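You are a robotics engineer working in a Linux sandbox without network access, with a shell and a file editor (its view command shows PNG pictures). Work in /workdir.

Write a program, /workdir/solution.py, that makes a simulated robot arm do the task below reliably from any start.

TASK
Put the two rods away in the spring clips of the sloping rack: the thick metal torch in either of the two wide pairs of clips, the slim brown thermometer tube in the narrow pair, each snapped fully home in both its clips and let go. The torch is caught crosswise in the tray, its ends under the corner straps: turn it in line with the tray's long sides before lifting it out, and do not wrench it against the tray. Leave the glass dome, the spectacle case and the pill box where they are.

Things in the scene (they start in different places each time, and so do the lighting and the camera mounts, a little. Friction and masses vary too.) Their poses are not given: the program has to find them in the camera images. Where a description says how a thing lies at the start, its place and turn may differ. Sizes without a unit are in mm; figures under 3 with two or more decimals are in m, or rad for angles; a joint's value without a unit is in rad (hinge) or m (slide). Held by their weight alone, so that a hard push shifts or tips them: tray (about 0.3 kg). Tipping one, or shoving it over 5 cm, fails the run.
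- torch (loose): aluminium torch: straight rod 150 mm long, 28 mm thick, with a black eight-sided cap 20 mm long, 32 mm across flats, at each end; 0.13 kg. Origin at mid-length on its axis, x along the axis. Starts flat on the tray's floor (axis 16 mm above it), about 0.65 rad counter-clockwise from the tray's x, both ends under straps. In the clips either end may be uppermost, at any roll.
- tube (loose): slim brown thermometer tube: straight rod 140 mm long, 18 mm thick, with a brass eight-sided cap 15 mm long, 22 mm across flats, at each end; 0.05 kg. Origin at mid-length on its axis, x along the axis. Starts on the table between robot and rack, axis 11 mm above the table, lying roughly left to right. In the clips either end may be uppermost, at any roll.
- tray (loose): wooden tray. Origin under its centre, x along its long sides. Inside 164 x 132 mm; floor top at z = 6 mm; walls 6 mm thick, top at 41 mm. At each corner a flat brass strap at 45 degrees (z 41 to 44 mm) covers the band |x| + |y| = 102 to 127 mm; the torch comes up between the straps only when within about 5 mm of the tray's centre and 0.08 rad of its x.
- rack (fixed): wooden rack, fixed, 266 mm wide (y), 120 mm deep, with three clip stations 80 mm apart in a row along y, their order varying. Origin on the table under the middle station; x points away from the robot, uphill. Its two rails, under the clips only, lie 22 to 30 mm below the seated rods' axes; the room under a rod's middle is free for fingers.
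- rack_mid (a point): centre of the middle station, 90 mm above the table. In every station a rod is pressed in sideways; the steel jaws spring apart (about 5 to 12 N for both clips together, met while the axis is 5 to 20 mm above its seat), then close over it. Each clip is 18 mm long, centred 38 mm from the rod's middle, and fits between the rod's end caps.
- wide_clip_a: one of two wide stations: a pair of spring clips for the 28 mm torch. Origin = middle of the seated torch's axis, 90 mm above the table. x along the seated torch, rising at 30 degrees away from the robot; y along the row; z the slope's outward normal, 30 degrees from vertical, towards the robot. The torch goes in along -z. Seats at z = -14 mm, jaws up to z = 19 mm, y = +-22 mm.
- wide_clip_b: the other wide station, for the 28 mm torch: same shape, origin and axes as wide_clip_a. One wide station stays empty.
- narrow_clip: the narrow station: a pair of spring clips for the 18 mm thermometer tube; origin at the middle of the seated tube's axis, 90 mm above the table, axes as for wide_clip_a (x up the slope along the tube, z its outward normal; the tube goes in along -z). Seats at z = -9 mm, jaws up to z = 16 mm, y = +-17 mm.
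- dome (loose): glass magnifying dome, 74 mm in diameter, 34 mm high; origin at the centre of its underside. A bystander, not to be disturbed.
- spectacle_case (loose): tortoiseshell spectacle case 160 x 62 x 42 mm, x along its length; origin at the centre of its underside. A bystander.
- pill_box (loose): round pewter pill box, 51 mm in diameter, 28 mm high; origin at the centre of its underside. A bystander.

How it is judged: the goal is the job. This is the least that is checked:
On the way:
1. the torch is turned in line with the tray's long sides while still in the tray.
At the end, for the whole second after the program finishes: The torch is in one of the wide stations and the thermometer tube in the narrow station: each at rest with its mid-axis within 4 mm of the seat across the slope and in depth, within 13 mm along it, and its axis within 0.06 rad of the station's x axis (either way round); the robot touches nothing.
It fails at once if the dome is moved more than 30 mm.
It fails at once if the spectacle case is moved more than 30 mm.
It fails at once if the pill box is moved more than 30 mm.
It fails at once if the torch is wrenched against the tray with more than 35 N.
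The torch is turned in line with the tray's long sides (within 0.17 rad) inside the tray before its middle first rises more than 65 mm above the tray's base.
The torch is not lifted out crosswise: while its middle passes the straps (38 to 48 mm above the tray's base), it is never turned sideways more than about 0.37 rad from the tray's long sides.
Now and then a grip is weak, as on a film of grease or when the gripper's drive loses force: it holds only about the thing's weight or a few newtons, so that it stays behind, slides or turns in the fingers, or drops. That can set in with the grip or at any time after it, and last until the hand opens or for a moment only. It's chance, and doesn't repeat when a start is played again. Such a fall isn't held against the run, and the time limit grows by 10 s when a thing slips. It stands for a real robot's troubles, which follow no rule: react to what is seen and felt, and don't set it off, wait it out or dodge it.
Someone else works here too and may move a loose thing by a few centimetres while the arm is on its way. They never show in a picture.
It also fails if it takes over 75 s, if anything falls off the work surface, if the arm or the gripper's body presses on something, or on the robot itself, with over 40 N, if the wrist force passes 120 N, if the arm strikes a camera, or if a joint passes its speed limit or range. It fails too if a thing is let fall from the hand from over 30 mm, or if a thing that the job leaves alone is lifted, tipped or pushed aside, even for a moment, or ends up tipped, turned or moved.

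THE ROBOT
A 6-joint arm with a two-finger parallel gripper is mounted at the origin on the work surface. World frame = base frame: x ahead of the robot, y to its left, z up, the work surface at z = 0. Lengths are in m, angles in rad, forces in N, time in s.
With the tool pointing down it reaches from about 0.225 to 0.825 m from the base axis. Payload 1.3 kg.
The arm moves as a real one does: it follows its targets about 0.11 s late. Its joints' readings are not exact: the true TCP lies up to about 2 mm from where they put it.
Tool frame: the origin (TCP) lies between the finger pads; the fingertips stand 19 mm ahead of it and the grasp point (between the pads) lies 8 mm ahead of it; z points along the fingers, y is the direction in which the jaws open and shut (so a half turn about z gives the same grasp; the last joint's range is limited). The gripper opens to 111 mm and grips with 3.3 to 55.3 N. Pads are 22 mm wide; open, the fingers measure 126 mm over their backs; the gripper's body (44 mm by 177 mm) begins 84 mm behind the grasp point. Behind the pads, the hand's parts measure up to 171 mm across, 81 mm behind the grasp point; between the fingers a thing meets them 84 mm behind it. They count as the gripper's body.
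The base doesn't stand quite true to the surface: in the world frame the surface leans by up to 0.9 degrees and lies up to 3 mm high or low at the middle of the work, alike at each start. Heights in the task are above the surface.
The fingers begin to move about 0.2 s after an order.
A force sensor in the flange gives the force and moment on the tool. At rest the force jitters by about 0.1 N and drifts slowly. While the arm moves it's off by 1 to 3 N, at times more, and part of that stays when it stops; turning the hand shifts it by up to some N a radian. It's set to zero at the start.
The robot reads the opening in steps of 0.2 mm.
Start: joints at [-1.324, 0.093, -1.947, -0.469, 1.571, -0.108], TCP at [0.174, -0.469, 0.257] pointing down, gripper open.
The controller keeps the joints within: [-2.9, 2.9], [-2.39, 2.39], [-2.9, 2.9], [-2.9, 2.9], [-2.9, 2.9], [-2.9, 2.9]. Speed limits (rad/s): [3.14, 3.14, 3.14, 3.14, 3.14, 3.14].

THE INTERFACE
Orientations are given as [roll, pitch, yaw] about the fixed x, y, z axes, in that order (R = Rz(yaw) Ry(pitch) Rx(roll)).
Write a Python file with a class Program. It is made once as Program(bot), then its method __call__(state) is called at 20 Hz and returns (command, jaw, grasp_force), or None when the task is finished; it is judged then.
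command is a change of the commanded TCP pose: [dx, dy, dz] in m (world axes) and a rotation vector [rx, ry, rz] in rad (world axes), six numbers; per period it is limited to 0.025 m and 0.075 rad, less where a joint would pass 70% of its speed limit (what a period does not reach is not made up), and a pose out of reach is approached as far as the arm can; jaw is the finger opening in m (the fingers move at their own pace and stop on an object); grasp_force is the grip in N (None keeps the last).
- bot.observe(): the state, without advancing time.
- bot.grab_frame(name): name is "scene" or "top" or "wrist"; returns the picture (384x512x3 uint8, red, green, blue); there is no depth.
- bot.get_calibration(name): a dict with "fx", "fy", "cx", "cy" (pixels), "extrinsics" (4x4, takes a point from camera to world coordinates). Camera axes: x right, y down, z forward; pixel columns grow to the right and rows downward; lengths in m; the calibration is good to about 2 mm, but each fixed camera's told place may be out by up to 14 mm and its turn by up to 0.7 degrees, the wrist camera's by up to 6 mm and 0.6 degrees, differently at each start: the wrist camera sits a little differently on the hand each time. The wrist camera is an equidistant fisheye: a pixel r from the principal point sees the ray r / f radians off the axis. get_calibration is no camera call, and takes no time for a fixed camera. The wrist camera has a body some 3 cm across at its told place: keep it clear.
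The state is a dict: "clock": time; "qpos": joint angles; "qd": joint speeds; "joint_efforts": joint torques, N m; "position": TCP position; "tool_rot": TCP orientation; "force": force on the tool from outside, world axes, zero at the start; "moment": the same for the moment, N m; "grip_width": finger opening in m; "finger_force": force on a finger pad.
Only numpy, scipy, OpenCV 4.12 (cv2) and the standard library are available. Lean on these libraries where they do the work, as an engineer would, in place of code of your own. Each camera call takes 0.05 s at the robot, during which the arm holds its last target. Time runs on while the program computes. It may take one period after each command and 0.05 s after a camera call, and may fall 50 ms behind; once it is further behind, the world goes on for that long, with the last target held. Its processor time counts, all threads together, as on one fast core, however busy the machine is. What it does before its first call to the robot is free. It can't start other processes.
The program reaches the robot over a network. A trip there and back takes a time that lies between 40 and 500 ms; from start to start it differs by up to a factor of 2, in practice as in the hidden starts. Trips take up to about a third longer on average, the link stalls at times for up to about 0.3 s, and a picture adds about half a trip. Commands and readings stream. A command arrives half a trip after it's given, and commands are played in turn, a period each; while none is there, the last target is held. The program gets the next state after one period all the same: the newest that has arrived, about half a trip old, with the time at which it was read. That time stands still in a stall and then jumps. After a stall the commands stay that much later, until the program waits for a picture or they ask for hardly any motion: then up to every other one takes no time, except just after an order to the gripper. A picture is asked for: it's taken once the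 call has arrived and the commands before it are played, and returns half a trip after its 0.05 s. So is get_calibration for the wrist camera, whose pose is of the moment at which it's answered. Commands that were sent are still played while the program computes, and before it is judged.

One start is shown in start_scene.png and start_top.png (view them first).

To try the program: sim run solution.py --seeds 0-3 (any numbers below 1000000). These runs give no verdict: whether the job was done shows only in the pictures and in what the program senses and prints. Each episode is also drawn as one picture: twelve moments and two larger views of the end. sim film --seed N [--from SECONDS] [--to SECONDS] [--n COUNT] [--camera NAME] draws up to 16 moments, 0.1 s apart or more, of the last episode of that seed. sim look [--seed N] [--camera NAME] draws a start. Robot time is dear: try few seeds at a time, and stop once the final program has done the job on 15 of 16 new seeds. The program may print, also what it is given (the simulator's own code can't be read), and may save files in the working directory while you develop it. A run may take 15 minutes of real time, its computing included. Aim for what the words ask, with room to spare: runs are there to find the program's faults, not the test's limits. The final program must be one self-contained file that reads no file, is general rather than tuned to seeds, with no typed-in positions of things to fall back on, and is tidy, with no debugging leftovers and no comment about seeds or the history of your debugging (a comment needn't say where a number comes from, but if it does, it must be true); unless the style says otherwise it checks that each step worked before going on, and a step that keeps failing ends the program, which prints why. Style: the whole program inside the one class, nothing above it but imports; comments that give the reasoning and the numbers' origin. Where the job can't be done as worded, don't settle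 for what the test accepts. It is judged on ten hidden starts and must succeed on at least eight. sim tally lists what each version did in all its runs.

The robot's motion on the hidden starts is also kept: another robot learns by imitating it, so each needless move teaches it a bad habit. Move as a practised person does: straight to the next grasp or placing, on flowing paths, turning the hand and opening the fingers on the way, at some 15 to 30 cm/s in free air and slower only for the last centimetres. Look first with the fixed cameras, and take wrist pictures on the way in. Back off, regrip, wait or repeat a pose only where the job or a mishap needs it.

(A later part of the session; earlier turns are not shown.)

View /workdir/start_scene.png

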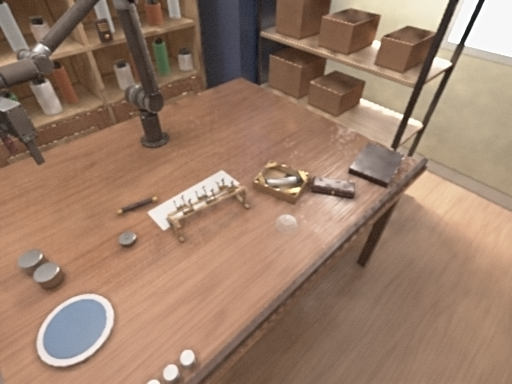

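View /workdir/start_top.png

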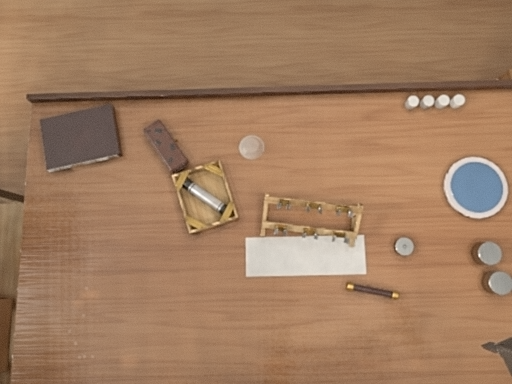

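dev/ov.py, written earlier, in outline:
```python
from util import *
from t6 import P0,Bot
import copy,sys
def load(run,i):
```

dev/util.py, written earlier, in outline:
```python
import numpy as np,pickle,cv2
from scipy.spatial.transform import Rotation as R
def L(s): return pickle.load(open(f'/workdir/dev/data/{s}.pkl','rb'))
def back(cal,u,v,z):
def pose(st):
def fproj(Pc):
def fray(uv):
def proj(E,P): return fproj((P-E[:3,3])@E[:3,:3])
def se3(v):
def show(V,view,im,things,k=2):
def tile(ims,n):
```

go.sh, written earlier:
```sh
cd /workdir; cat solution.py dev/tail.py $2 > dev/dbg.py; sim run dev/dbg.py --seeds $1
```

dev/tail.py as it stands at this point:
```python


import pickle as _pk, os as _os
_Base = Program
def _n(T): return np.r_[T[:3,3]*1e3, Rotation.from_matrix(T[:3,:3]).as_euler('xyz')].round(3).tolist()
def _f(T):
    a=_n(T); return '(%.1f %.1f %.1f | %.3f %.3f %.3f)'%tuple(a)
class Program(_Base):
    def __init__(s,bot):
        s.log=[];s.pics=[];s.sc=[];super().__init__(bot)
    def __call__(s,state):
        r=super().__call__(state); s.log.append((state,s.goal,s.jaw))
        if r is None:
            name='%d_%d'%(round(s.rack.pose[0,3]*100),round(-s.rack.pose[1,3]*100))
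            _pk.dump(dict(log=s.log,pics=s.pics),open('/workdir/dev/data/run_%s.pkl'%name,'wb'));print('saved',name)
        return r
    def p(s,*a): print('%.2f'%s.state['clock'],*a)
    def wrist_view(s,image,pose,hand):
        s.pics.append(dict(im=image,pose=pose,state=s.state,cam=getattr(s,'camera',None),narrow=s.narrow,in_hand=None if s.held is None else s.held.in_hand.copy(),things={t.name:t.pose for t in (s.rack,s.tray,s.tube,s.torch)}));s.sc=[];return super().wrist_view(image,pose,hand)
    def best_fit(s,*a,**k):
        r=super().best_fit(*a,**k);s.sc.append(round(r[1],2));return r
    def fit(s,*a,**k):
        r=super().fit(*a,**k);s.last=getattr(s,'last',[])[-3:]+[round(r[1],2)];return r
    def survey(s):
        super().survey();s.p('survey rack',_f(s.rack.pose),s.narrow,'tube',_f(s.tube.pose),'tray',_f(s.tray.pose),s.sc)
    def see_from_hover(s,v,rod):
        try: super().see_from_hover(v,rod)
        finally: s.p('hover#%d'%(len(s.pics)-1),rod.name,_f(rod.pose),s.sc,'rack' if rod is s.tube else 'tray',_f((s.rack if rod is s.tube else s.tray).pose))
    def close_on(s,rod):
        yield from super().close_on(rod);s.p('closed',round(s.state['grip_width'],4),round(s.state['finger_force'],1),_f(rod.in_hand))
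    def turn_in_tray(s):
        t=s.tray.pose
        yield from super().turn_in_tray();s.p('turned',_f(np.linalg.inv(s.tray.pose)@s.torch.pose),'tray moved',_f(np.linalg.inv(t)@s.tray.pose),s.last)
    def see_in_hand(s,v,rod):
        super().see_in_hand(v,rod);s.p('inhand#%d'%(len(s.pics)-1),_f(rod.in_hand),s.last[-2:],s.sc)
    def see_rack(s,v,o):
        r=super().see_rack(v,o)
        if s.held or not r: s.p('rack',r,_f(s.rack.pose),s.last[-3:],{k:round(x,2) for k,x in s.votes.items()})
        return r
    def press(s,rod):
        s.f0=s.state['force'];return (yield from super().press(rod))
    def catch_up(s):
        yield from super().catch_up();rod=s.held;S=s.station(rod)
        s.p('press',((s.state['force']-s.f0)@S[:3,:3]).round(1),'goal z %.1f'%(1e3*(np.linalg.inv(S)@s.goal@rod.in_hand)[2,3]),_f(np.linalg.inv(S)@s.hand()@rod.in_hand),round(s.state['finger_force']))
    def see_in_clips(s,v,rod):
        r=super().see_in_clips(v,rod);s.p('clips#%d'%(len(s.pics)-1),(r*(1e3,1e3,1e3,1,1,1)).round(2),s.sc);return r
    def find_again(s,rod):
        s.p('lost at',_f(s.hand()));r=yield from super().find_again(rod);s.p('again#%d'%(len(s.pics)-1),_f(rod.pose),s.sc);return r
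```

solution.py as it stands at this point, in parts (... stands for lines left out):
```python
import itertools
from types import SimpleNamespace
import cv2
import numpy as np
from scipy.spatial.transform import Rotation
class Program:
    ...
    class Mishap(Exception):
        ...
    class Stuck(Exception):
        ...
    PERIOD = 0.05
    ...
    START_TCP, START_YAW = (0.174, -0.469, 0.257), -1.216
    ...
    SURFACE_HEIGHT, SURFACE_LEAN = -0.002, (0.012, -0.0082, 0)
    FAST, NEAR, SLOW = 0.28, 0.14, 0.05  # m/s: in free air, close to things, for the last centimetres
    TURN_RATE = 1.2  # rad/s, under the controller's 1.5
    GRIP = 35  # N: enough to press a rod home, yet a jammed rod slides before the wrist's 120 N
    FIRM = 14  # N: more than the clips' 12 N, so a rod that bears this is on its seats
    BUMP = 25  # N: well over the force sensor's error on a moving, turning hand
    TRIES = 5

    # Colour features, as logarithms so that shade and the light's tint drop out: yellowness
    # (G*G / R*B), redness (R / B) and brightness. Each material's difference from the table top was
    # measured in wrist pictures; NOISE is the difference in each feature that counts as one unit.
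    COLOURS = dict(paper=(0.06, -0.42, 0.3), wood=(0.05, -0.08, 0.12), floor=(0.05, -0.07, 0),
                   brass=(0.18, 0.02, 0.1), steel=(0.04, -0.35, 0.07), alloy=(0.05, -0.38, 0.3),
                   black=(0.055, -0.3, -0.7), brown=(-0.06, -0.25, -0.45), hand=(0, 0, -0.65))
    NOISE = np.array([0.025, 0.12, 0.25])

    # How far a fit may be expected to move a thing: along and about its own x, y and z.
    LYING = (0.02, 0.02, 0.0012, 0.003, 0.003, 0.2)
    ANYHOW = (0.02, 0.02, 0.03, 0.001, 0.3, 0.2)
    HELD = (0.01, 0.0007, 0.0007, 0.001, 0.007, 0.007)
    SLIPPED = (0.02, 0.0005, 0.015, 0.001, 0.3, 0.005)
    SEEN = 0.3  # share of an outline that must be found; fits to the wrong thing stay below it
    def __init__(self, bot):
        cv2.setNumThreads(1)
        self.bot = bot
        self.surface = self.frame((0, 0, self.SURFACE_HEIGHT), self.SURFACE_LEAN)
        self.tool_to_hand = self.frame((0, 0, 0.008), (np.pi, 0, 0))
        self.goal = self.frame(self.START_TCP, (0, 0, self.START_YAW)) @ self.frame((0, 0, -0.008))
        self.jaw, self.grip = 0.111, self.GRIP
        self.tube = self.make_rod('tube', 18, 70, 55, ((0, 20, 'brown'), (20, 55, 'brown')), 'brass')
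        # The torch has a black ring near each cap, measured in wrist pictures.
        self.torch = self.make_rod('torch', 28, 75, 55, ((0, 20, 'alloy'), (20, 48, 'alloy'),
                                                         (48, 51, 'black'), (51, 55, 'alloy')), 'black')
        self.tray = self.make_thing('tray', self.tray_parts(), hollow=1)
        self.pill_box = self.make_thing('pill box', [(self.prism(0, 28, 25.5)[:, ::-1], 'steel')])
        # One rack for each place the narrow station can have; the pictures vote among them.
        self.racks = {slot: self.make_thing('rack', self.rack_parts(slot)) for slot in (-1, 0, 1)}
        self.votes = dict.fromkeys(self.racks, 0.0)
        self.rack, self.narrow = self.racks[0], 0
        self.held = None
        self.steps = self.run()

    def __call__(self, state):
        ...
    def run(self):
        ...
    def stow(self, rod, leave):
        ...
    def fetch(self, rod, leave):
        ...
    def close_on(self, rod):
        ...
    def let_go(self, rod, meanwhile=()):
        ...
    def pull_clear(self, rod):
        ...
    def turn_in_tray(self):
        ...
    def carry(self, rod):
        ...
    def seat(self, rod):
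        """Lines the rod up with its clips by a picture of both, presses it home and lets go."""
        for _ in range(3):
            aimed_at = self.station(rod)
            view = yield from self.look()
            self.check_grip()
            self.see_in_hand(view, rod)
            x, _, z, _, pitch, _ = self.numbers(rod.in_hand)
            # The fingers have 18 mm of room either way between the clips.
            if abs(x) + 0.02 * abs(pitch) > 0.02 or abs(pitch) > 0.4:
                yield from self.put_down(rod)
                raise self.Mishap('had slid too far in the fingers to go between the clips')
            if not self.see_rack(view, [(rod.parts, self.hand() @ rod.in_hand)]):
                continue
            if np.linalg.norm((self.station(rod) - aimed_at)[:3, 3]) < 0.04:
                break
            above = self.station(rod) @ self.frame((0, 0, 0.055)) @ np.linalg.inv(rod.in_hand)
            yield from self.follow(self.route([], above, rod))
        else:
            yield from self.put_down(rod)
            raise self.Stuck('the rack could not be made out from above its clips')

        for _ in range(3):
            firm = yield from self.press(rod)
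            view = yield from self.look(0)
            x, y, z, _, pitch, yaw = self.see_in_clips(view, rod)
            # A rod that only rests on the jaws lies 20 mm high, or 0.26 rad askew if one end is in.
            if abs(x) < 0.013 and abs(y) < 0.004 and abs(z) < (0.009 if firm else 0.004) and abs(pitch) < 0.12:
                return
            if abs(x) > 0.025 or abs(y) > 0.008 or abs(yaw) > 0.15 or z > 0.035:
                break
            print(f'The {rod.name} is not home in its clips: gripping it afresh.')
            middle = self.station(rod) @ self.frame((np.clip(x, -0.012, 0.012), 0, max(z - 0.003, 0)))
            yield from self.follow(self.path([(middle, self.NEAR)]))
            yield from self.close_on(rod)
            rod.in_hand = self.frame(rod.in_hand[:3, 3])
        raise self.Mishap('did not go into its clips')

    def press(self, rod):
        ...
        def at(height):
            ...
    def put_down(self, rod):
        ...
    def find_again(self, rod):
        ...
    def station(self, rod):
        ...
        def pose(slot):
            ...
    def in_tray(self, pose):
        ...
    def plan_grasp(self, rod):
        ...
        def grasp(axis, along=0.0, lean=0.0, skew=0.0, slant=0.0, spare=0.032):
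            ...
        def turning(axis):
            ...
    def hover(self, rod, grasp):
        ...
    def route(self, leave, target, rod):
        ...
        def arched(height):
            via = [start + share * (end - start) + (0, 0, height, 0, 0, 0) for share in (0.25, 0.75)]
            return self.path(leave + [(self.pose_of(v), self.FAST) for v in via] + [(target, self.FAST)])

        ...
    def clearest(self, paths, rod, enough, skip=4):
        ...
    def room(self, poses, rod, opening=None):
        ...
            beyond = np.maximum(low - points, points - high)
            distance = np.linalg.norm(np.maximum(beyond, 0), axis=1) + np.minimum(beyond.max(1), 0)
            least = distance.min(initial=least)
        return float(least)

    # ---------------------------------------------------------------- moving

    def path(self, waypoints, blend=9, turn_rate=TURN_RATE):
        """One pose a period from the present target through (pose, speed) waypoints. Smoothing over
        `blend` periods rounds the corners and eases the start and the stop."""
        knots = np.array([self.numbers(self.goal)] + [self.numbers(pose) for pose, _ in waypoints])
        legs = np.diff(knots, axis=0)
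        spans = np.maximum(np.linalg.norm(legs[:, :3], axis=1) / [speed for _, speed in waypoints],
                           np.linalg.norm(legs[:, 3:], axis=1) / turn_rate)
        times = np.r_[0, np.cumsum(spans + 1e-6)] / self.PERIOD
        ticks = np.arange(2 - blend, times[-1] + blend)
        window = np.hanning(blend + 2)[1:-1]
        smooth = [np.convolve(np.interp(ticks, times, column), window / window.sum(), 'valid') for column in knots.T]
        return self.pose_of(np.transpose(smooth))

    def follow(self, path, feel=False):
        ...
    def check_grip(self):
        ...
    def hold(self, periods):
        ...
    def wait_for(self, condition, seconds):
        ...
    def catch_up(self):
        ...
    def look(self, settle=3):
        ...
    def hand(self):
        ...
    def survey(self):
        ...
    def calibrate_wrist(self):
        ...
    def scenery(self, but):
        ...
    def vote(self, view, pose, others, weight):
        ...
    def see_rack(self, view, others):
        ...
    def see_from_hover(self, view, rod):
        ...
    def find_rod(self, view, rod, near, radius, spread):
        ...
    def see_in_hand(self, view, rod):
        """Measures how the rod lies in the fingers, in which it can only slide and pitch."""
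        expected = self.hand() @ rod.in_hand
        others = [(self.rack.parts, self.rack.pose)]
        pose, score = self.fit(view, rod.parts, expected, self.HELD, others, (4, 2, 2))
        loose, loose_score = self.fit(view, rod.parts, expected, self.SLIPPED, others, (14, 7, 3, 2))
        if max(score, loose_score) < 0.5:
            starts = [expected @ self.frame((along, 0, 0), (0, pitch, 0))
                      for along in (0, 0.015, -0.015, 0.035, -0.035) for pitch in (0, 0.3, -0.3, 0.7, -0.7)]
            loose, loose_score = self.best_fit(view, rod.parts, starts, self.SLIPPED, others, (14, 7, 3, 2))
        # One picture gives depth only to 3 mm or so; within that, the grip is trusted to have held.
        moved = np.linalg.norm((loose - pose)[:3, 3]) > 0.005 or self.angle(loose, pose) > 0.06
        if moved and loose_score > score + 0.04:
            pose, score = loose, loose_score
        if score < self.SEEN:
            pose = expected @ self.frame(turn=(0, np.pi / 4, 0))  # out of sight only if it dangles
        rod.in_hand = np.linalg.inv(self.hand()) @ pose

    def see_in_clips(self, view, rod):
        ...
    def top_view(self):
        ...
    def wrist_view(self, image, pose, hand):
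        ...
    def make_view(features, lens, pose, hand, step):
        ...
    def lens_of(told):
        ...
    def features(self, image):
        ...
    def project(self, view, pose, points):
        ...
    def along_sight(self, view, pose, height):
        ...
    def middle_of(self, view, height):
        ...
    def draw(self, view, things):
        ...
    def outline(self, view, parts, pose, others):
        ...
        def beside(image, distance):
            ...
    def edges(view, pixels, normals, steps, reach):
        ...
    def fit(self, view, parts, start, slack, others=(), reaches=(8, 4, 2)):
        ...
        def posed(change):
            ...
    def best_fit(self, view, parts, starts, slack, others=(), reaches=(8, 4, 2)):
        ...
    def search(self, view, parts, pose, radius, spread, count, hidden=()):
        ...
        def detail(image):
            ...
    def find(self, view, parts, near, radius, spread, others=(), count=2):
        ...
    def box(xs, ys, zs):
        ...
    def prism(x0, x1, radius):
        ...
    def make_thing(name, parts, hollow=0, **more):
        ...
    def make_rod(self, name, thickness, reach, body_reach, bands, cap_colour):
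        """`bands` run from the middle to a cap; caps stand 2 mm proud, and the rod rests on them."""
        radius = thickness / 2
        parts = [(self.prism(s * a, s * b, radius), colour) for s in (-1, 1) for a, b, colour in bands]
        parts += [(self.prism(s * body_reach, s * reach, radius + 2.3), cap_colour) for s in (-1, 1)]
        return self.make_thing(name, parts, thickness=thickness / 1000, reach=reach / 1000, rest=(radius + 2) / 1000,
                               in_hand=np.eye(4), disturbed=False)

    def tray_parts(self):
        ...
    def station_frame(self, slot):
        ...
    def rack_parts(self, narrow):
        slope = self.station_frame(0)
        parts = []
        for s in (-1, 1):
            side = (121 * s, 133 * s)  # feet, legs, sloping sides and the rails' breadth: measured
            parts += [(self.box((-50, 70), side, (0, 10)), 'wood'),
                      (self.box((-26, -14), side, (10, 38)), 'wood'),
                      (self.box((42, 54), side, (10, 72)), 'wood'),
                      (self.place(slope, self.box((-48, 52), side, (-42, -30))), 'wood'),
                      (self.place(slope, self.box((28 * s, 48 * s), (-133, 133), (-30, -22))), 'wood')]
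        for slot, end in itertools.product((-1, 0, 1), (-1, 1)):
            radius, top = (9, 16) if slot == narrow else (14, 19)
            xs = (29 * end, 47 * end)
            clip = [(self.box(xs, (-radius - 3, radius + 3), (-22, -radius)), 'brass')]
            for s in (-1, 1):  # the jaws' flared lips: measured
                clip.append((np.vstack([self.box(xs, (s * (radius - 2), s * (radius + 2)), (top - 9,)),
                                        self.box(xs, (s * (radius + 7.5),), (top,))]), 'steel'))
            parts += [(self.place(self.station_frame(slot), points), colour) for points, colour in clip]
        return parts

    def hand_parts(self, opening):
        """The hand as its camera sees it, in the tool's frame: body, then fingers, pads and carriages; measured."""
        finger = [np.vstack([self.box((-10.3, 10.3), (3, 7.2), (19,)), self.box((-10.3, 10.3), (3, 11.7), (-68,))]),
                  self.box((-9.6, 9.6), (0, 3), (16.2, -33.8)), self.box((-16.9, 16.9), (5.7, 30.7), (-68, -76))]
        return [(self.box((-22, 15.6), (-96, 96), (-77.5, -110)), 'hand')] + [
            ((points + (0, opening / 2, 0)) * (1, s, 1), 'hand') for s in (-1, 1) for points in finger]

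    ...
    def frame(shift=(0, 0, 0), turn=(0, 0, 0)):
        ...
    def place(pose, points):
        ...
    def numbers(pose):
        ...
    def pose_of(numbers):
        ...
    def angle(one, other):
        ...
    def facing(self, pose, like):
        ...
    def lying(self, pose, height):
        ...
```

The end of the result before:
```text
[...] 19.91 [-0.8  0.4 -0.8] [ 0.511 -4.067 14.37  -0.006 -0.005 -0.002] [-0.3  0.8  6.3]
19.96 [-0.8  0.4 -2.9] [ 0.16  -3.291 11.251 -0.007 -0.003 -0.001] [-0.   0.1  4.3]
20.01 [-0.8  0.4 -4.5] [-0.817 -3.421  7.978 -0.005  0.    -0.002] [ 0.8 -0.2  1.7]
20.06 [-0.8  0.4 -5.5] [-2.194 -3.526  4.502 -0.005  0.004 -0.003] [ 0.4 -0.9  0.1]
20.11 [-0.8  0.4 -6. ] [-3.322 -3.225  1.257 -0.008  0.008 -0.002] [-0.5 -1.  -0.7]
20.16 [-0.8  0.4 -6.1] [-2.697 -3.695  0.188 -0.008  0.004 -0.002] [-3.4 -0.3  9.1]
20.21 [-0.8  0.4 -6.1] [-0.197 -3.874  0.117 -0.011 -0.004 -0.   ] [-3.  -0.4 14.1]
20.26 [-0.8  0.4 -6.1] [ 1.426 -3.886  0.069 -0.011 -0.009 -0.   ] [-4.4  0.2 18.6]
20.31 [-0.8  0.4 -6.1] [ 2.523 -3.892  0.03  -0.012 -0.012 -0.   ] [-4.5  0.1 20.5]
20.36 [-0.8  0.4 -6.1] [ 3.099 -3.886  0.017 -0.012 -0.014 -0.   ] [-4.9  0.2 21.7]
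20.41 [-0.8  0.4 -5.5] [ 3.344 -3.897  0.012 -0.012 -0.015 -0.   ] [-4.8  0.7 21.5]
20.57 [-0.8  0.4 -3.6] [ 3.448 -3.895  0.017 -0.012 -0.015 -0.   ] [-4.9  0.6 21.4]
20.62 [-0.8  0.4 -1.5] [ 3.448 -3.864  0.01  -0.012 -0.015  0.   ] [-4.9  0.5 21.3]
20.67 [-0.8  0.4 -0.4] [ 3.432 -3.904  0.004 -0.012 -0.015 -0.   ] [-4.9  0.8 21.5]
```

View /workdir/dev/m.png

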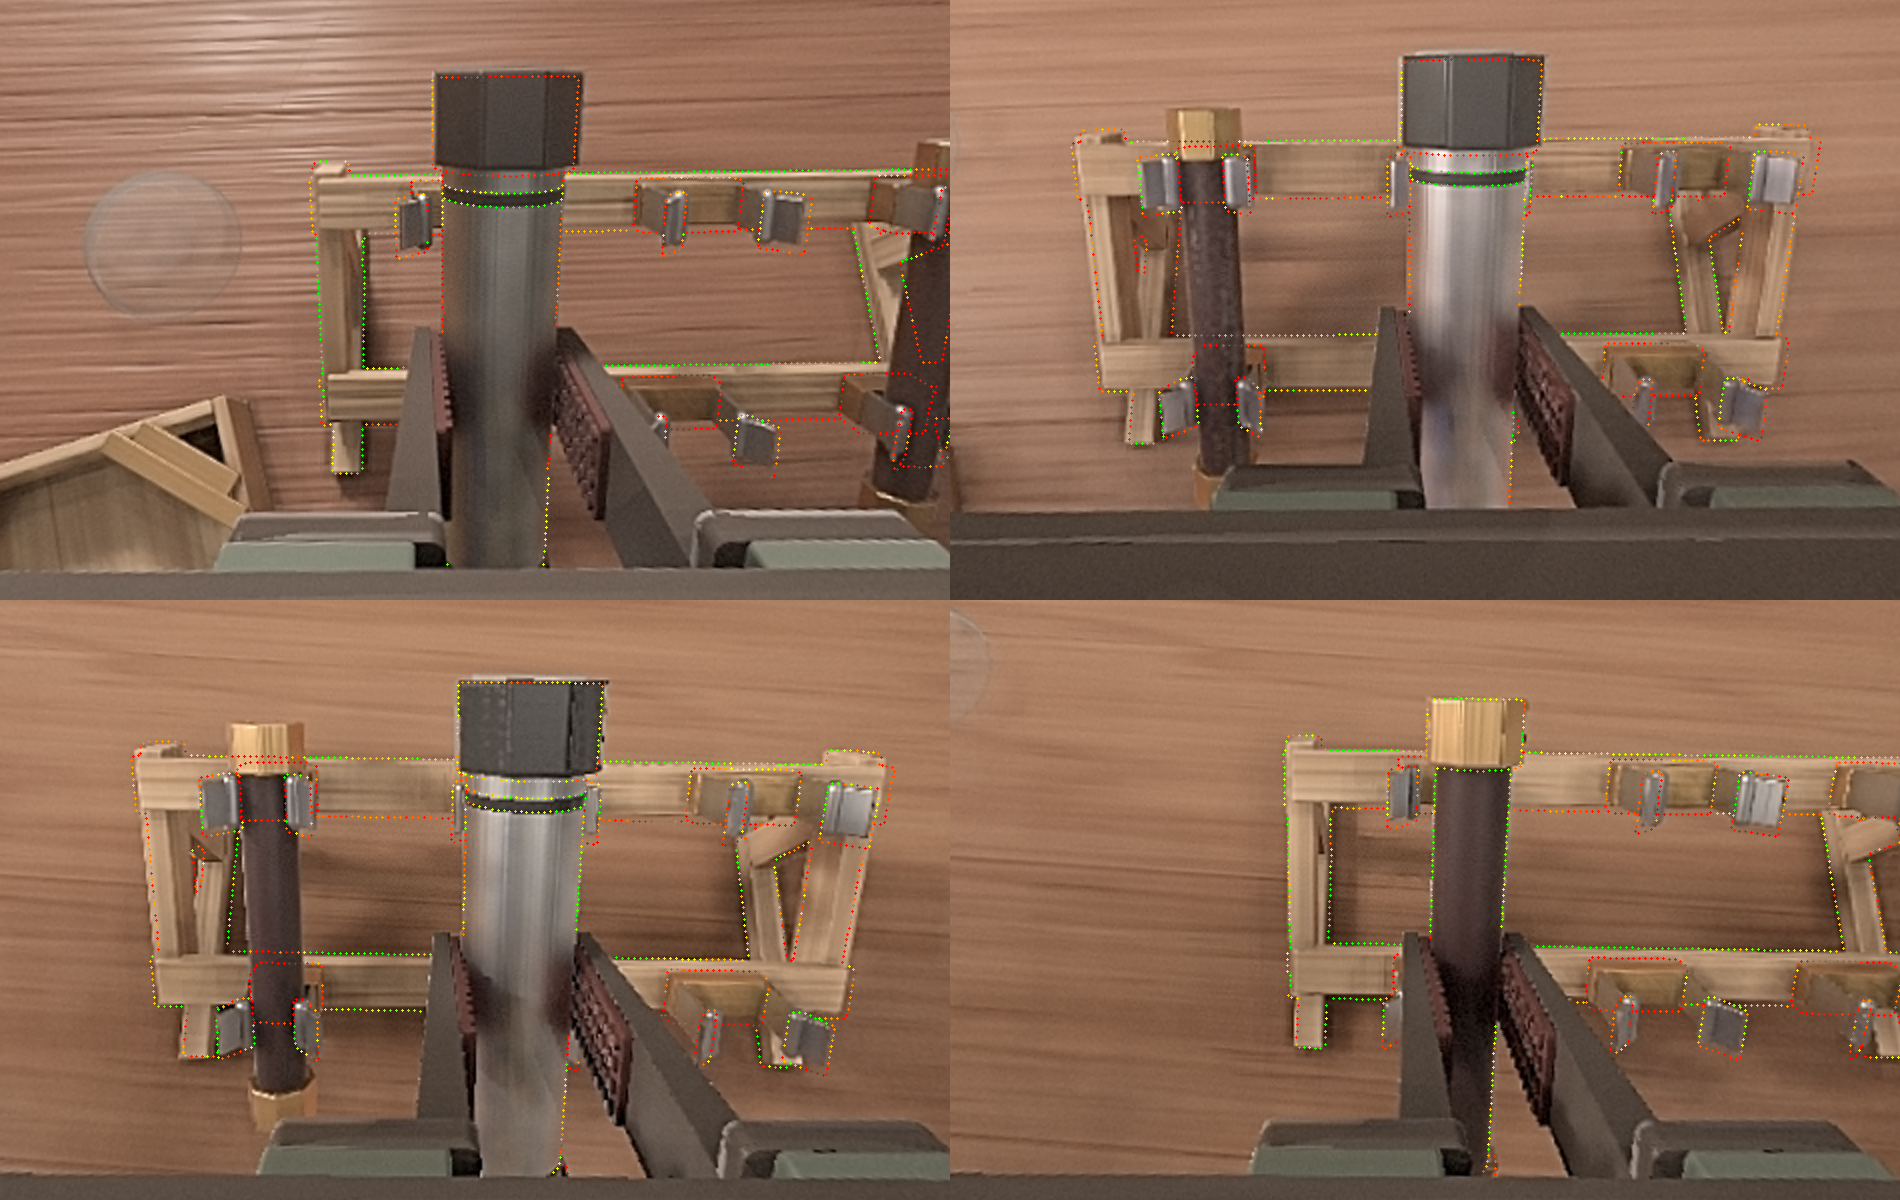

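```bash
cd /workdir/dev; cat > tune.py <<'E'
from ov import *
import itertools
runs=['63_24','67_3','61_19','54_7','63_14'];RV=[];TV=[]
for r in runs:
    for i in (2,3,7,8):
        p,v=load(r,i);rod=P.torch if i>4 else P.tube
        if i in(2,7): q=P.fit(v,rod.parts,P.hand()@p['in_hand'],P.HELD,[(P.rack.parts,P.rack.pose)],(4,2,2))[0]
        else: P.see_in_clips(v,rod);q=rod.pose
        o=[(rod.parts,q)]+([(P.tube.parts,P.tube.pose)] if i>4 else [])
        a,s=P.find(v,P.rack.parts,P.lying(P.rack.pose,0),.025,0,o);print(r,i,pr(a),round(s,2));RV.append((v,a,o,P.narrow))
        if i>4: TV.append((v,q,[(P.rack.parts,a)]))
    for i in (4,6):
        p,v=load(r,i+1);p,v2=load(r,i);p,_=load(r,5 if i==4 else 7);
        if i==4: TV.append((v2,p['things']['torch'],[(P.tray.parts,p['things']['tray'])]))
def rackp(q,narrow):
    s_=P;slope=P.station_frame(0);parts=[]
    for s in (-1,1):
        side=(q['si']*s,q['so']*s)
        parts+=[(P.box((q['f0'],q['f1']),side,(0,q['fh'])),'wood'),(P.box((q['l0'],q['l0']+12),side,(10,38)),'wood'),(P.box((q['l1'],q['l1']+12),side,(10,72)),'wood'),
          (P.place(slope,P.box((q['s0'],q['s1']),side,(q['sz'],-30))),'wood'),(P.place(slope,P.box((q['r0']*s,q['r1']*s),(-q['ry'],q['ry']),(-30,-22))),'wood')]
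    for slot,end in itertools.product((-1,0,1),(-1,1)):
        radius,top=(9,16) if slot==narrow else (14,19);xs=(q['c0']*end,q['c1']*end)
        clip=[(P.box((q['b0']*end,q['b1']*end),(-radius-q['bw'],radius+q['bw']),(-22,-radius)),'brass')]
        for s in(-1,1): clip.append((np.vstack([P.box(xs,(s*(radius+q['j0']),s*(radius+q['j1'])),(top-q['jz'],)),P.box(xs,(s*(radius+q['j2']),),(top-q['jt'],))]),'steel'))
        parts+=[(P.place(P.station_frame(slot),a),c) for a,c in clip]
    return parts
def climb(q,f,rounds=3):
    best=f(q);print(best)
    for st in (2,1,.7)[:rounds]:
        for k in q:
            for sg in (1,-1):
                for _ in range(3):
                    t=dict(q);t[k]+=sg*st;s=f(t)
                    if s>best+3e-4: best,q=s,t
                    else: break
        print(best,{k:round(x,1) for k,x in q.items()})
    return q
def ft(q):
    m=[(P.prism(s*a,s*b,q['r']),c) for s in(-1,1) for a,b,c in((0,20,'alloy'),(20,q['a'],'alloy'),(q['a'],q['a']+q['w'],'black'),(q['a']+q['w'],55,'alloy'))]+[(P.prism(s*55,s*75,q['c']),'black') for s in(-1,1)]
    return np.mean([P.fit(v,m,p,P.HELD,o,(4,2,2))[1] for v,p,o in TV])
climb(dict(a=46.5,w=3,r=14,c=16.3),ft)
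def fr(q):
    m={n:rackp(q,n) for n in(-1,0,1)};return np.mean([P.fit(v,m[n],p,P.LYING,o,(2,2))[1] for v,p,o,n in RV])
climb(dict(si=121,so=133,f0=-50,f1=70,fh=10,l0=-26,l1=42,s0=-48,s1=52,sz=-42,r0=28,r1=48,ry=133,c0=29,c1=47,b0=29,b1=47,bw=3,j0=-2,j1=2,j2=7.5,jz=9,jt=0),fr)
E
python3 tune.py
```

```text
63_24 2 [ 629.91  -236.048   -0.46     0.013   -0.006   -0.13 ] 0.37
63_24 3 [ 629.503 -233.491    0.563    0.014   -0.007   -0.126] 0.34
63_24 7 [ 628.147 -237.655    0.086    0.013   -0.006   -0.135] 0.46
63_24 8 [ 628.075 -236.295   -1.63     0.013   -0.007   -0.135] 0.42
67_3 2 [669.117 -35.964   3.762   0.013  -0.008  -0.024] 0.42
67_3 3 [667.484 -35.551   4.69    0.015  -0.008  -0.022] 0.37
67_3 7 [667.071 -34.458   1.685   0.013  -0.008  -0.023] 0.45
67_3 8 [667.077 -34.85    2.662   0.01   -0.008  -0.025] 0.41
61_19 2 [ 609.306 -183.088   -0.267    0.013   -0.009    0.055] 0.36
61_19 3 [ 607.442 -184.717   -0.263    0.014   -0.009    0.059] 0.42
61_19 7 [ 608.779 -185.764   -0.376    0.013   -0.009    0.048] 0.38
61_19 8 [ 606.296 -189.46    -0.507    0.012   -0.009    0.041] 0.3
54_7 2 [546.618 -71.591   1.406   0.011  -0.01    0.183] 0.37
54_7 3 [545.194 -78.071   2.33    0.011  -0.01    0.173] 0.36
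54_7 7 [543.423 -70.851   0.405   0.011  -0.011   0.179] 0.45
54_7 8 [544.974 -71.814   0.705   0.009  -0.01    0.183] 0.45
63_14 2 [ 623.743 -138.071    0.519    0.012   -0.008   -0.034] 0.39
63_14 3 [ 623.145 -137.114    1.015    0.014   -0.008   -0.03 ] 0.37
63_14 7 [ 625.703 -136.931    1.419    0.012   -0.008   -0.03 ] 0.36
63_14 8 [ 623.1   -138.159    1.062    0.012   -0.008   -0.031] 0.27
0.5254556528011498
0.5254556528011498 {'a': 46.5, 'w': 3, 'r': 14, 'c': 16.3}
0.5438575140758031 {'a': 47.5, 'w': 3, 'r': 14, 'c': 15.3}
0.5564598028705642 {'a': 46.8, 'w': 3, 'r': 14, 'c': 16.0}
0.39222073476660735
0.4606309378734852 {'si': 121, 'so': 135, 'f0': -50, 'f1': 70, 'fh': 10, 'l0': -26, 'l1': 40, 's0': -48, 's1': 52, 'sz': -42, 'r0': 30, 'r1': 48, 'ry': 131, 'c0': 31, 'c1': 45, 'b0': 31, 'b1': 45, 'bw': 3, 'j0': -2, 'j1': 2, 'j2': 7.5, 'jz': 7, 'jt': 2}
0.5115819086763632 {'si': 123, 'so': 135, 'f0': -51, 'f1': 69, 'fh': 10, 'l0': -26, 'l1': 40, 's0': -48, 's1': 51, 'sz': -45, 'r0': 29, 'r1': 47, 'ry': 131, 'c0': 31, 'c1': 45, 'b0': 31, 'b1': 45, 'bw': 1, 'j0': -2, 'j1': 2, 'j2': 7.5, 'jz': 8, 'jt': 2}
0.5290461682998839 {'si': 122.3, 'so': 134.3, 'f0': -51, 'f1': 69, 'fh': 10, 'l0': -26, 'l1': 40, 's0': -48.7, 's1': 49.6, 'sz': -45.7, 'r0': 29, 'r1': 47, 'ry': 131, 'c0': 31, 'c1': 45, 'b0': 31, 'b1': 44.3, 'bw': 1, 'j0': -2.7, 'j1': 1.3, 'j2': 7.5, 'jz': 8.7, 'jt': 2}
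```

```bash
cd /workdir; cat > dev/ed.py <<'E'
s=open('/workdir/solution.py').read()
def rep(a,b):
    global s
    assert s.count(a)==1,(s.count(a),a); s=s.replace(a,b)
def between(a,b,new):
    global s
    i=s.index(a);j=s.index(b,i);s=s[:i]+new+s[j:]
def save(): open('/workdir/solution.py','w').write(s)
E
cd dev; python3 - <<'E'
from ed import *
rep("(20, 48, 'alloy')","(20, 47, 'alloy')");rep("(48, 51, 'black'), (51, 55,","(47, 50, 'black'), (50, 55,")
rep("radius + 2.3)","radius + 2)");rep("alloy=(0.05, -0.38, 0.3)","alloy=(0.05, -0.36, 0.15)")
between("        slope = self.station_frame(0)","    def hand_parts",'''        """The frame and clips with the sizes that fit the wrist pictures best, within 2 mm of those stated."""
        slope = self.station_frame(0)
        parts = []
        for s in (-1, 1):
            side = (122 * s, 134 * s)  # a foot, two legs and a sloping side; then a rail
            parts += [(self.box((-51, 69), side, (0, 10)), 'wood'),
                      (self.box((-26, -14), side, (10, 38)), 'wood'),
                      (self.box((40, 52), side, (10, 72)), 'wood'),
                      (self.place(slope, self.box((-49, 50), side, (-45, -30))), 'wood'),
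                      (self.place(slope, self.box((29 * s, 47 * s), (-131, 131), (-30, -22))), 'wood')]
        for slot, end in itertools.product((-1, 0, 1), (-1, 1)):
            radius, top = (9, 15) if slot == narrow else (14, 18)
            xs = (30.5 * end, 45.5 * end)
            clip = [(self.box(xs, (-radius - 1.5, radius + 1.5), (-22, -radius)), 'brass')]  # the seat
            for s in (-1, 1):  # the jaws' flared lips
                clip.append((np.vstack([self.box(xs, (s * (radius - 2.5), s * (radius + 1.5)), (top - 8,)),
                                        self.box(xs, (s * (radius + 7.5),), (top,))]), 'steel'))
            parts += [(self.place(self.station_frame(slot), points), colour) for points, colour in clip]
        return parts

''')
rep("def path(self, waypoints, blend=9, turn_rate=TURN_RATE):","def path(self, waypoints, blend=9, turn_rate=TURN_RATE, ease=0):")
rep('''eases the start and the stop."""''','''eases the start and the stop; the last `ease` periods
        go at half speed."""''')
rep('''        ticks = np.arange(2 - blend, times[-1] + blend)
''','''        ticks = np.arange(2 - blend, times[-1] + ease / 2 + blend)
        ticks = np.minimum(ticks, (ticks + times[-1] - ease / 2) / 2)
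''')
rep('''            return self.path(leave + [(self.pose_of(v), self.FAST) for v in via] + [(target, self.FAST)])
''','''            # The arm sways with a period of about 0.55 s (measured). Braking in two equal steps half of that
            # apart leaves it still for the picture that follows.
            return self.path(leave + [(self.pose_of(v), self.FAST) for v in via] + [(target, self.FAST)], ease=6)
''')
rep("if not self.see_rack(view, [(rod.parts, self.hand() @ rod.in_hand)]):","if not self.see_rack(view, self.scenery(self.rack)):")
rep("        rod.in_hand = np.linalg.inv(self.hand()) @ pose\n","        rod.pose, rod.in_hand = pose, np.linalg.inv(self.hand()) @ pose\n")
rep("if max(score, loose_score) < 0.5:","if max(score, loose_score) < 0.42:")
save()
s=open('tail.py').read().replace("(r*(1e3,1e3,1e3,1,1,1)).round(2)","(r*(1e3,1e3,1e3,1,1,1)).round(2).tolist()");open('tail.py','w').write(s)
E
bash go.sh 11,47,73,74
```

```text
seed 11: ran (24.2 s, 1.17 s of it while the program computed)
  peaks (forces smoothed over 0.04 s; joint_speed as a share of its limit): {'wrist_N': 23.81, 'joint_speed': 0.4}
  printed:
    0.37 survey rack (539.3 -92.2 1.3 | 0.011 -0.009 0.119) 0 tube (486.3 -167.2 11.0 | -0.001 -0.015 1.020) tray (366.6 349.2 5.1 | 0.014 -0.004 -0.301) [0.83, 0.4, 0.55, 0.79, 0.81]
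    3.64 hover#1 tube (497.9 -165.4 10.9 | -0.000 -0.015 1.018) [0.52, 0.66, 0.67] rack (553.0 -89.3 1.3 | 0.012 -0.010 0.114)
    5.62 closed 0.0174 35.0 (10.0 0.0 -6.5 | 0.000 0.000 0.000)
    8.39 inhand#2 (8.8 0.2 -6.6 | 0.000 -0.000 -0.002) [0.55, 0.58] []
    8.39 rack True (552.0 -87.1 1.0 | 0.014 -0.009 0.114) [0.5, 0.57, 0.49] {-1: 2.15, 0: 2.57, 1: 2.24}
    9.93 press [-5.6  3.8 23.6] goal z -6.0 (0.5 -2.6 0.1 | -0.009 -0.016 0.008) 35
    10.50 clips#3 [-10.36, -0.61, -1.14, 0.0, -0.02, -0.0] [0.57]
    13.54 hover#4 torch (382.8 355.7 27.8 | 0.000 -0.011 0.340) [0.59, 0.71, 0.38] tray (384.0 354.3 6.3 | 0.013 -0.005 -0.289)
    15.35 closed 0.0273 35.0 (0.0 0.0 -0.0 | 0.000 0.000 0.000)
    16.93 turned (-2.3 1.7 22.0 | 0.001 0.001 0.004) tray moved (0.4 -0.6 0.1 | -0.000 0.001 0.000) [0.51, 0.74, 0.59, 0.74]
    19.75 inhand#7 (0.4 -0.1 0.0 | -0.000 -0.000 -0.001) [0.66, 0.66] []
    19.75 rack True (552.6 -87.4 0.8 | 0.012 -0.009 0.114) [0.4, 0.48, 0.42] {-1: 2.95, 0: 3.54, 1: 3.09}
    21.34 press [-4.9  1.4 24.2] goal z -6.0 (2.8 -2.4 1.1 | -0.010 -0.024 -0.004) 35
    21.91 clips#8 [-8.44, 0.07, 2.15, 0.0, 0.02, 0.0] [0.49]
    Both rods are seated in their clips.
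    saved 55_9
seed 47: ran (29.41 s, 1.33 s of it while the program computed)
  peaks (forces smoothed over 0.04 s; joint_speed as a share of its limit): {'wrist_N': 23.43, 'joint_speed': 0.57}
  printed:
    0.38 survey rack (590.8 -127.7 1.4 | 0.012 -0.008 -0.027) -1 tube (560.9 -125.8 12.1 | 0.012 0.008 -1.168) tray (594.2 249.2 5.9 | 0.014 -0.005 -0.250) [0.79, 0.56, 0.51, 0.62, 0.8]
    3.82 hover#1 tube (547.5 -135.6 11.8 | 0.000 0.007 -1.123) [0.6, 0.46, 0.44] rack (577.6 -137.9 2.1 | 0.011 -0.008 -0.029)
    5.98 closed 0.0206 35.0 (21.1 0.0 -45.9 | 0.000 1.000 0.000)
    9.65 hover#2 tube (453.6 -129.0 10.9 | -0.000 0.007 -1.135) [0.44, 0.67, 0.67] rack (581.0 -136.9 3.0 | 0.016 -0.008 -0.024)
    11.35 closed 0.0174 35.1 (0.0 0.0 -4.4 | 0.000 0.000 0.000)
    13.72 inhand#3 (1.6 0.1 -4.5 | 0.000 -0.000 -0.003) [0.65, 0.73] []
    13.72 rack True (578.1 -138.4 2.6 | 0.014 -0.008 -0.029) [0.62, 0.53, 0.54] {-1: 3.92, 0: 3.41, 1: 3.4}
    15.32 press [-4.1  4.5 17.1] goal z -6.0 (0.1 -0.7 -1.5 | 0.007 -0.015 -0.004) 35
    15.88 clips#4 [-8.85, -0.24, -2.91, 0.0, -0.0, -0.0] [0.57]
    18.99 hover#5 torch (583.4 234.2 28.4 | 0.000 -0.012 0.428) [0.55, 0.67, 0.35] tray (581.9 236.3 6.3 | 0.014 -0.005 -0.241)
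    20.82 closed 0.0273 35.0 (-0.0 0.0 0.0 | 0.000 0.000 0.000)
    22.46 turned (1.3 -1.2 22.5 | -0.004 -0.004 0.000) tray moved (-0.1 -0.4 0.0 | 0.001 0.001 -0.001) [0.49, 0.7, 0.56, 0.72]
    24.93 inhand#8 (-0.1 -0.2 0.1 | -0.000 -0.000 0.000) [0.68, 0.7] []
    24.93 rack True (576.7 -136.7 0.9 | 0.012 -0.008 -0.028) [0.57, 0.48, 0.52] {-1: 5.07, 0: 4.38, 1: 4.44}
    26.52 press [-5.5  0.9 24. ] goal z -6.0 (2.2 -2.3 0.4 | -0.005 -0.019 -0.004) 35
    27.10 clips#9 [-9.93, -0.19, 1.75, -0.0, 0.0, -0.0] [0.61]
    Both rods are seated in their clips.
    saved 58_14
seed 73: ran (28.97 s, 1.39 s of it while the program computed)
  peaks (forces smoothed over 0.04 s; joint_speed as a share of its limit): {'wrist_N': 22.47, 'joint_speed': 0.44}
  printed:
    0.36 survey rack (554.0 -156.4 0.7 | 0.013 -0.007 -0.128) 1 tube (490.4 -138.9 11.4 | -0.006 -0.013 1.364) tray (527.2 197.5 4.7 | 0.009 -0.011 0.298) [0.87, 0.56, 0.5, 0.79, 0.4]
    3.91 hover#1 tube (489.8 -131.9 11.4 | 0.000 -0.013 1.368) [0.43, 0.55, 0.55] rack (553.5 -149.5 2.1 | 0.015 -0.007 -0.134)
    6.19 closed 0.0204 34.5 (19.9 0.0 -43.9 | 0.000 0.934 0.000)
    9.66 hover#2 tube (422.6 -127.7 10.7 | 0.000 -0.014 1.151) [0.51, 0.55, 0.55] rack (553.4 -150.1 0.4 | 0.014 -0.007 -0.139)
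    11.47 closed 0.0174 34.9 (0.0 0.0 -2.8 | 0.000 0.000 0.000)
    13.98 inhand#3 (0.2 0.2 -2.8 | 0.000 -0.000 -0.001) [0.6, 0.66] []
    13.98 rack True (552.9 -148.1 -0.1 | 0.015 -0.007 -0.133) [0.52, 0.48, 0.57] {-1: 3.19, 0: 3.07, 1: 3.64}
    15.57 press [-5.1 -0.4 22. ] goal z -6.0 (2.5 -1.3 0.5 | -0.006 -0.022 -0.000) 35
    16.14 clips#4 [-9.98, -0.69, -0.63, 0.0, -0.02, -0.0] [0.51]
    18.55 hover#5 torch (524.8 200.7 27.2 | -0.000 -0.014 0.910) [0.52, 0.66, 0.37] tray (525.2 203.6 5.0 | 0.010 -0.011 0.282)
    20.32 closed 0.0273 35.0 (-0.0 0.0 0.0 | 0.000 0.000 0.000)
    21.91 turned (-1.9 -1.6 22.8 | -0.004 0.002 0.001) tray moved (0.4 -0.9 -0.0 | 0.002 0.000 -0.002) [0.48, 0.65, 0.53, 0.68]
    24.58 inhand#8 (-0.3 -0.2 0.1 | -0.000 -0.001 -0.001) [0.71, 0.71] []
    24.58 rack True (552.9 -147.1 0.9 | 0.016 -0.007 -0.131) [0.47, 0.52, 0.59] {-1: 4.13, 0: 4.12, 1: 4.82}
    26.12 press [-5.1  1.  23. ] goal z -6.0 (2.1 -2.7 0.3 | -0.007 -0.019 -0.006) 35
    26.68 clips#9 [-10.11, -0.53, 1.85, -0.0, 0.01, -0.01] [0.6]
    Both rods are seated in their clips.
    saved 55_15
seed 74: stopped at 5.49 s: the arm or the gripper's body pressed on something with over 40 N (arm forearm on table_c0) (5.49 s, 0.9 s of it while the program computed)
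  peaks (forces smoothed over 0.04 s; joint_speed as a share of its limit): {'wrist_N': 2.69, 'joint_speed': 0.58}
  printed:
    0.33 survey rack (537.0 -107.5 1.3 | 0.013 -0.006 -0.195) 1 tube (547.2 -73.5 12.2 | 0.014 0.004 -0.859) tray (504.1 181.0 4.3 | 0.011 -0.009 0.110) [0.79, 0.54, 0.56, 0.5, 0.59, 0.0]
    3.91 hover#1 tube (549.3 -51.2 12.8 | 0.000 0.004 -0.875) [0.58, 0.54, 0.06] rack (544.4 -88.6 1.4 | 0.014 -0.006 -0.194)
seed 11 drawn, picture: /workdir/pics/film_23_11.png
seed 47 drawn, picture: /workdir/pics/film_23_47.png
seed 73 drawn, picture: /workdir/pics/film_23_73.png
seed 74 drawn, picture: /workdir/pics/film_23_74.png
4 run
```

View /workdir/pics/film_23_74.png

```bash
cd /workdir; sim film --seed 47 --from 3 --to 10.5 --n 12 --camera scene
```

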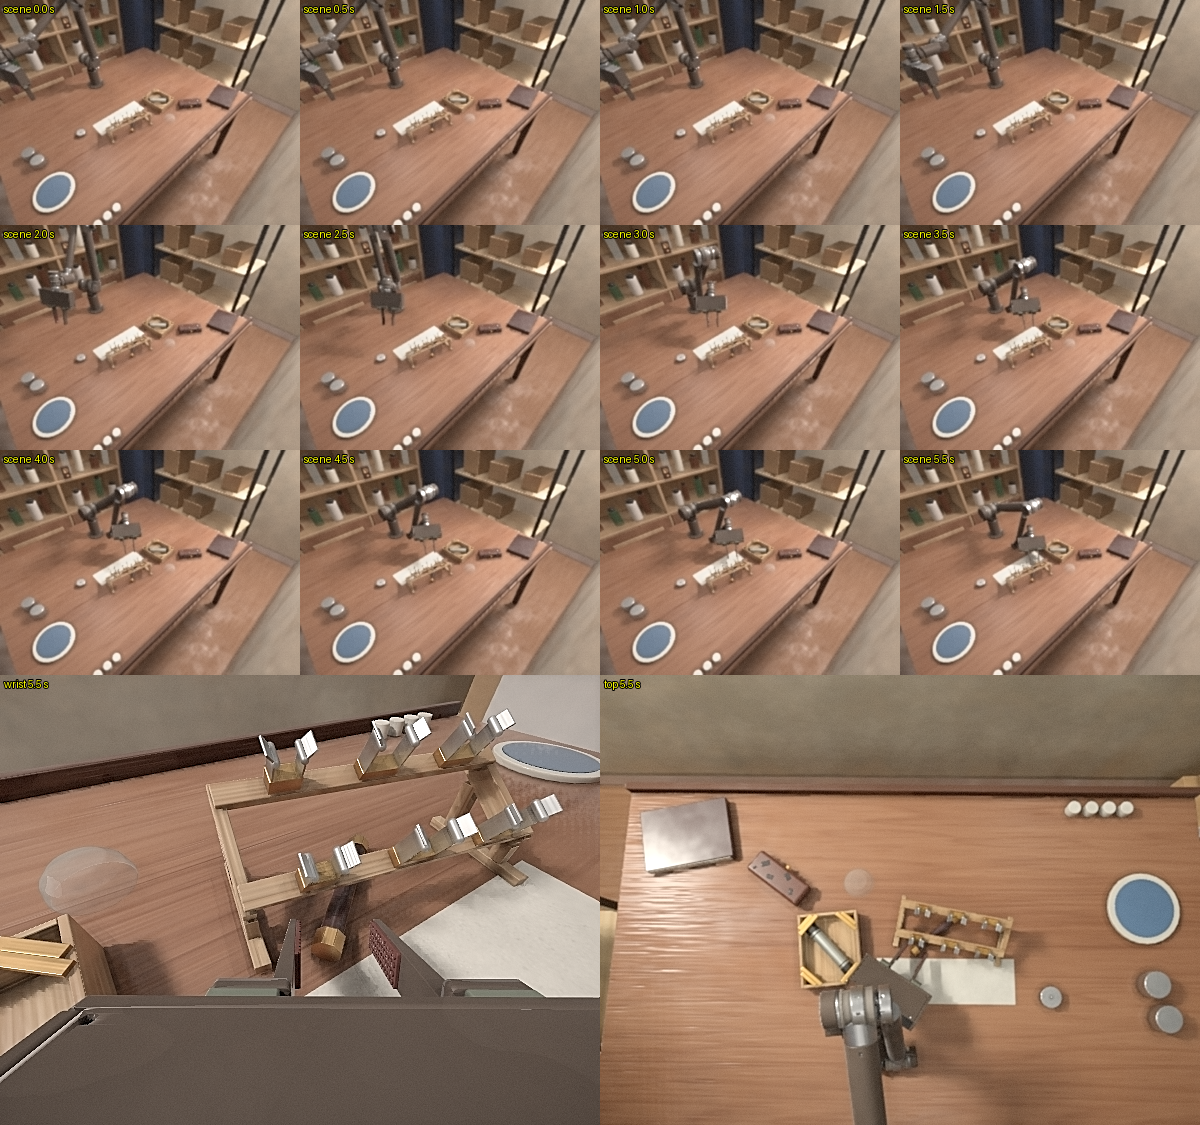

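```text
picture: /workdir/pics/part_0_47.png
```

View /workdir/pics/part_0_47.png

```bash
cd /workdir/dev; cat > kin.py <<'E'
from util import *
from scipy.optimize import least_squares
S=[l[0] for r in ('ex1','run_58_14','run_55_15') for l in L(r)['log'][::12]]
Q=np.array([s['qpos'] for s in S]);T=np.array([pose(s) for s in S])
# product of exponentials, general axes
def fk(x,Q,upto=6):
    M=np.tile(np.eye(4),(len(Q),1,1))
    for j in range(upto):
        w=x[6*j:6*j+3];w=w/np.linalg.norm(w);p=x[6*j+3:6*j+6];Rm=R.from_rotvec((Q[:,j]-Q0[j])[:,None]*w).as_matrix()
        A=np.tile(np.eye(4),(len(Q),1,1));A[:,:3,:3]=Rm;A[:,:3,3]=p-Rm@p;M=M@A
    return M
Q0=np.array([0,.093,-1.947,-.469,np.pi/2,0])
best=None
for sg in np.ndindex(2,2,2,2):
    a=[1-2*i for i in sg]
    x0=np.r_[0,0,1,0,0,0, 0,a[0],0,0,0,.2, 0,a[1],0,0,0,.6, 0,a[2],0,.4,0,.5, a[3],0,0,.5,0,.45, 0,0,-1,.5,0,.3, .5,0,.257,np.pi,0,0]
    def f(x):
        M=fk(x,Q)@se3(x[36:]);return np.r_[(M-T)[:,:3].ravel(),(x-x0)*1e-4]
    r=least_squares(f,x0,max_nfev=25)
    if best is None or r.cost<best.cost: best=r
    if r.cost<1e-4:break
print(best.cost,np.abs(best.fun).max());print(best.x.reshape(7,6))
E
python3 kin.py
```

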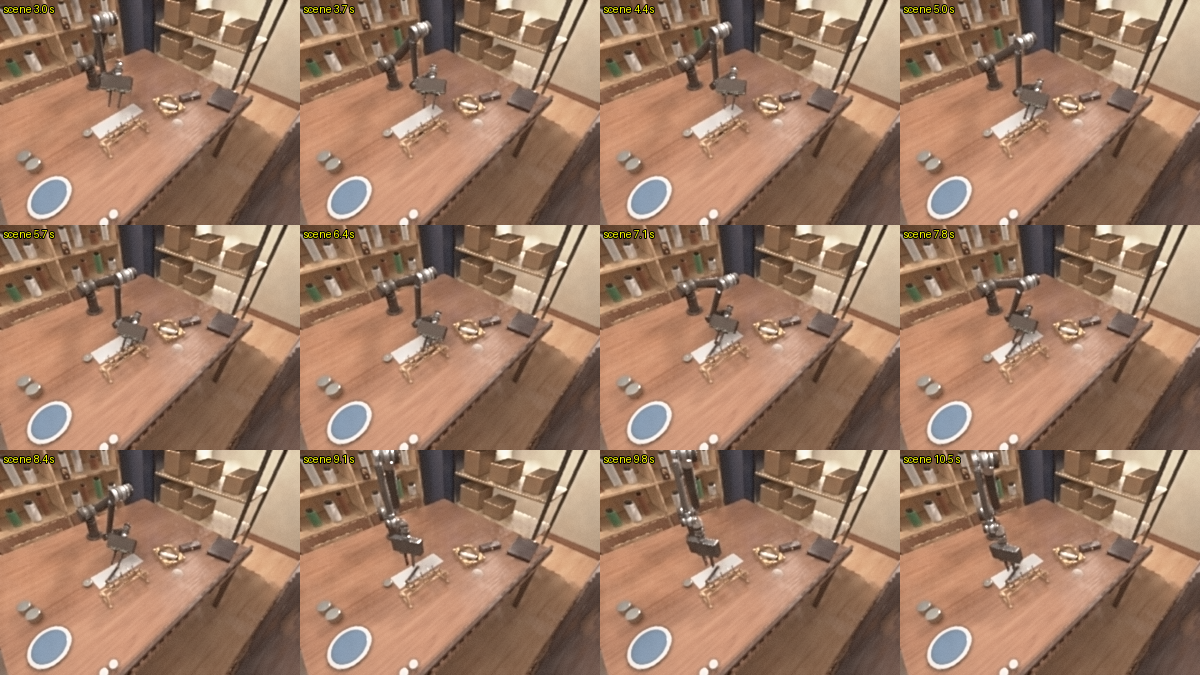

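```text
1.9982391210288382e-08 0.00013411049707588943
[[ 0.     -0.      0.9843 -0.      0.      0.0009]
 [-0.      1.5248 -0.      0.     -0.0477  0.206 ]
 [-0.     -0.1637  0.      0.0381 -0.4492  0.6149]
 [-0.      1.5608 -0.      0.339  -0.0242  0.4623]
 [ 1.0297  0.     -0.0002  0.5003  0.0537  0.4623]
 [-0.0005  0.     -2.3411  0.4971  0.0537  0.2864]
 [ 0.4971  0.0537  0.2575  3.1416 -0.     -0.0003]]
```

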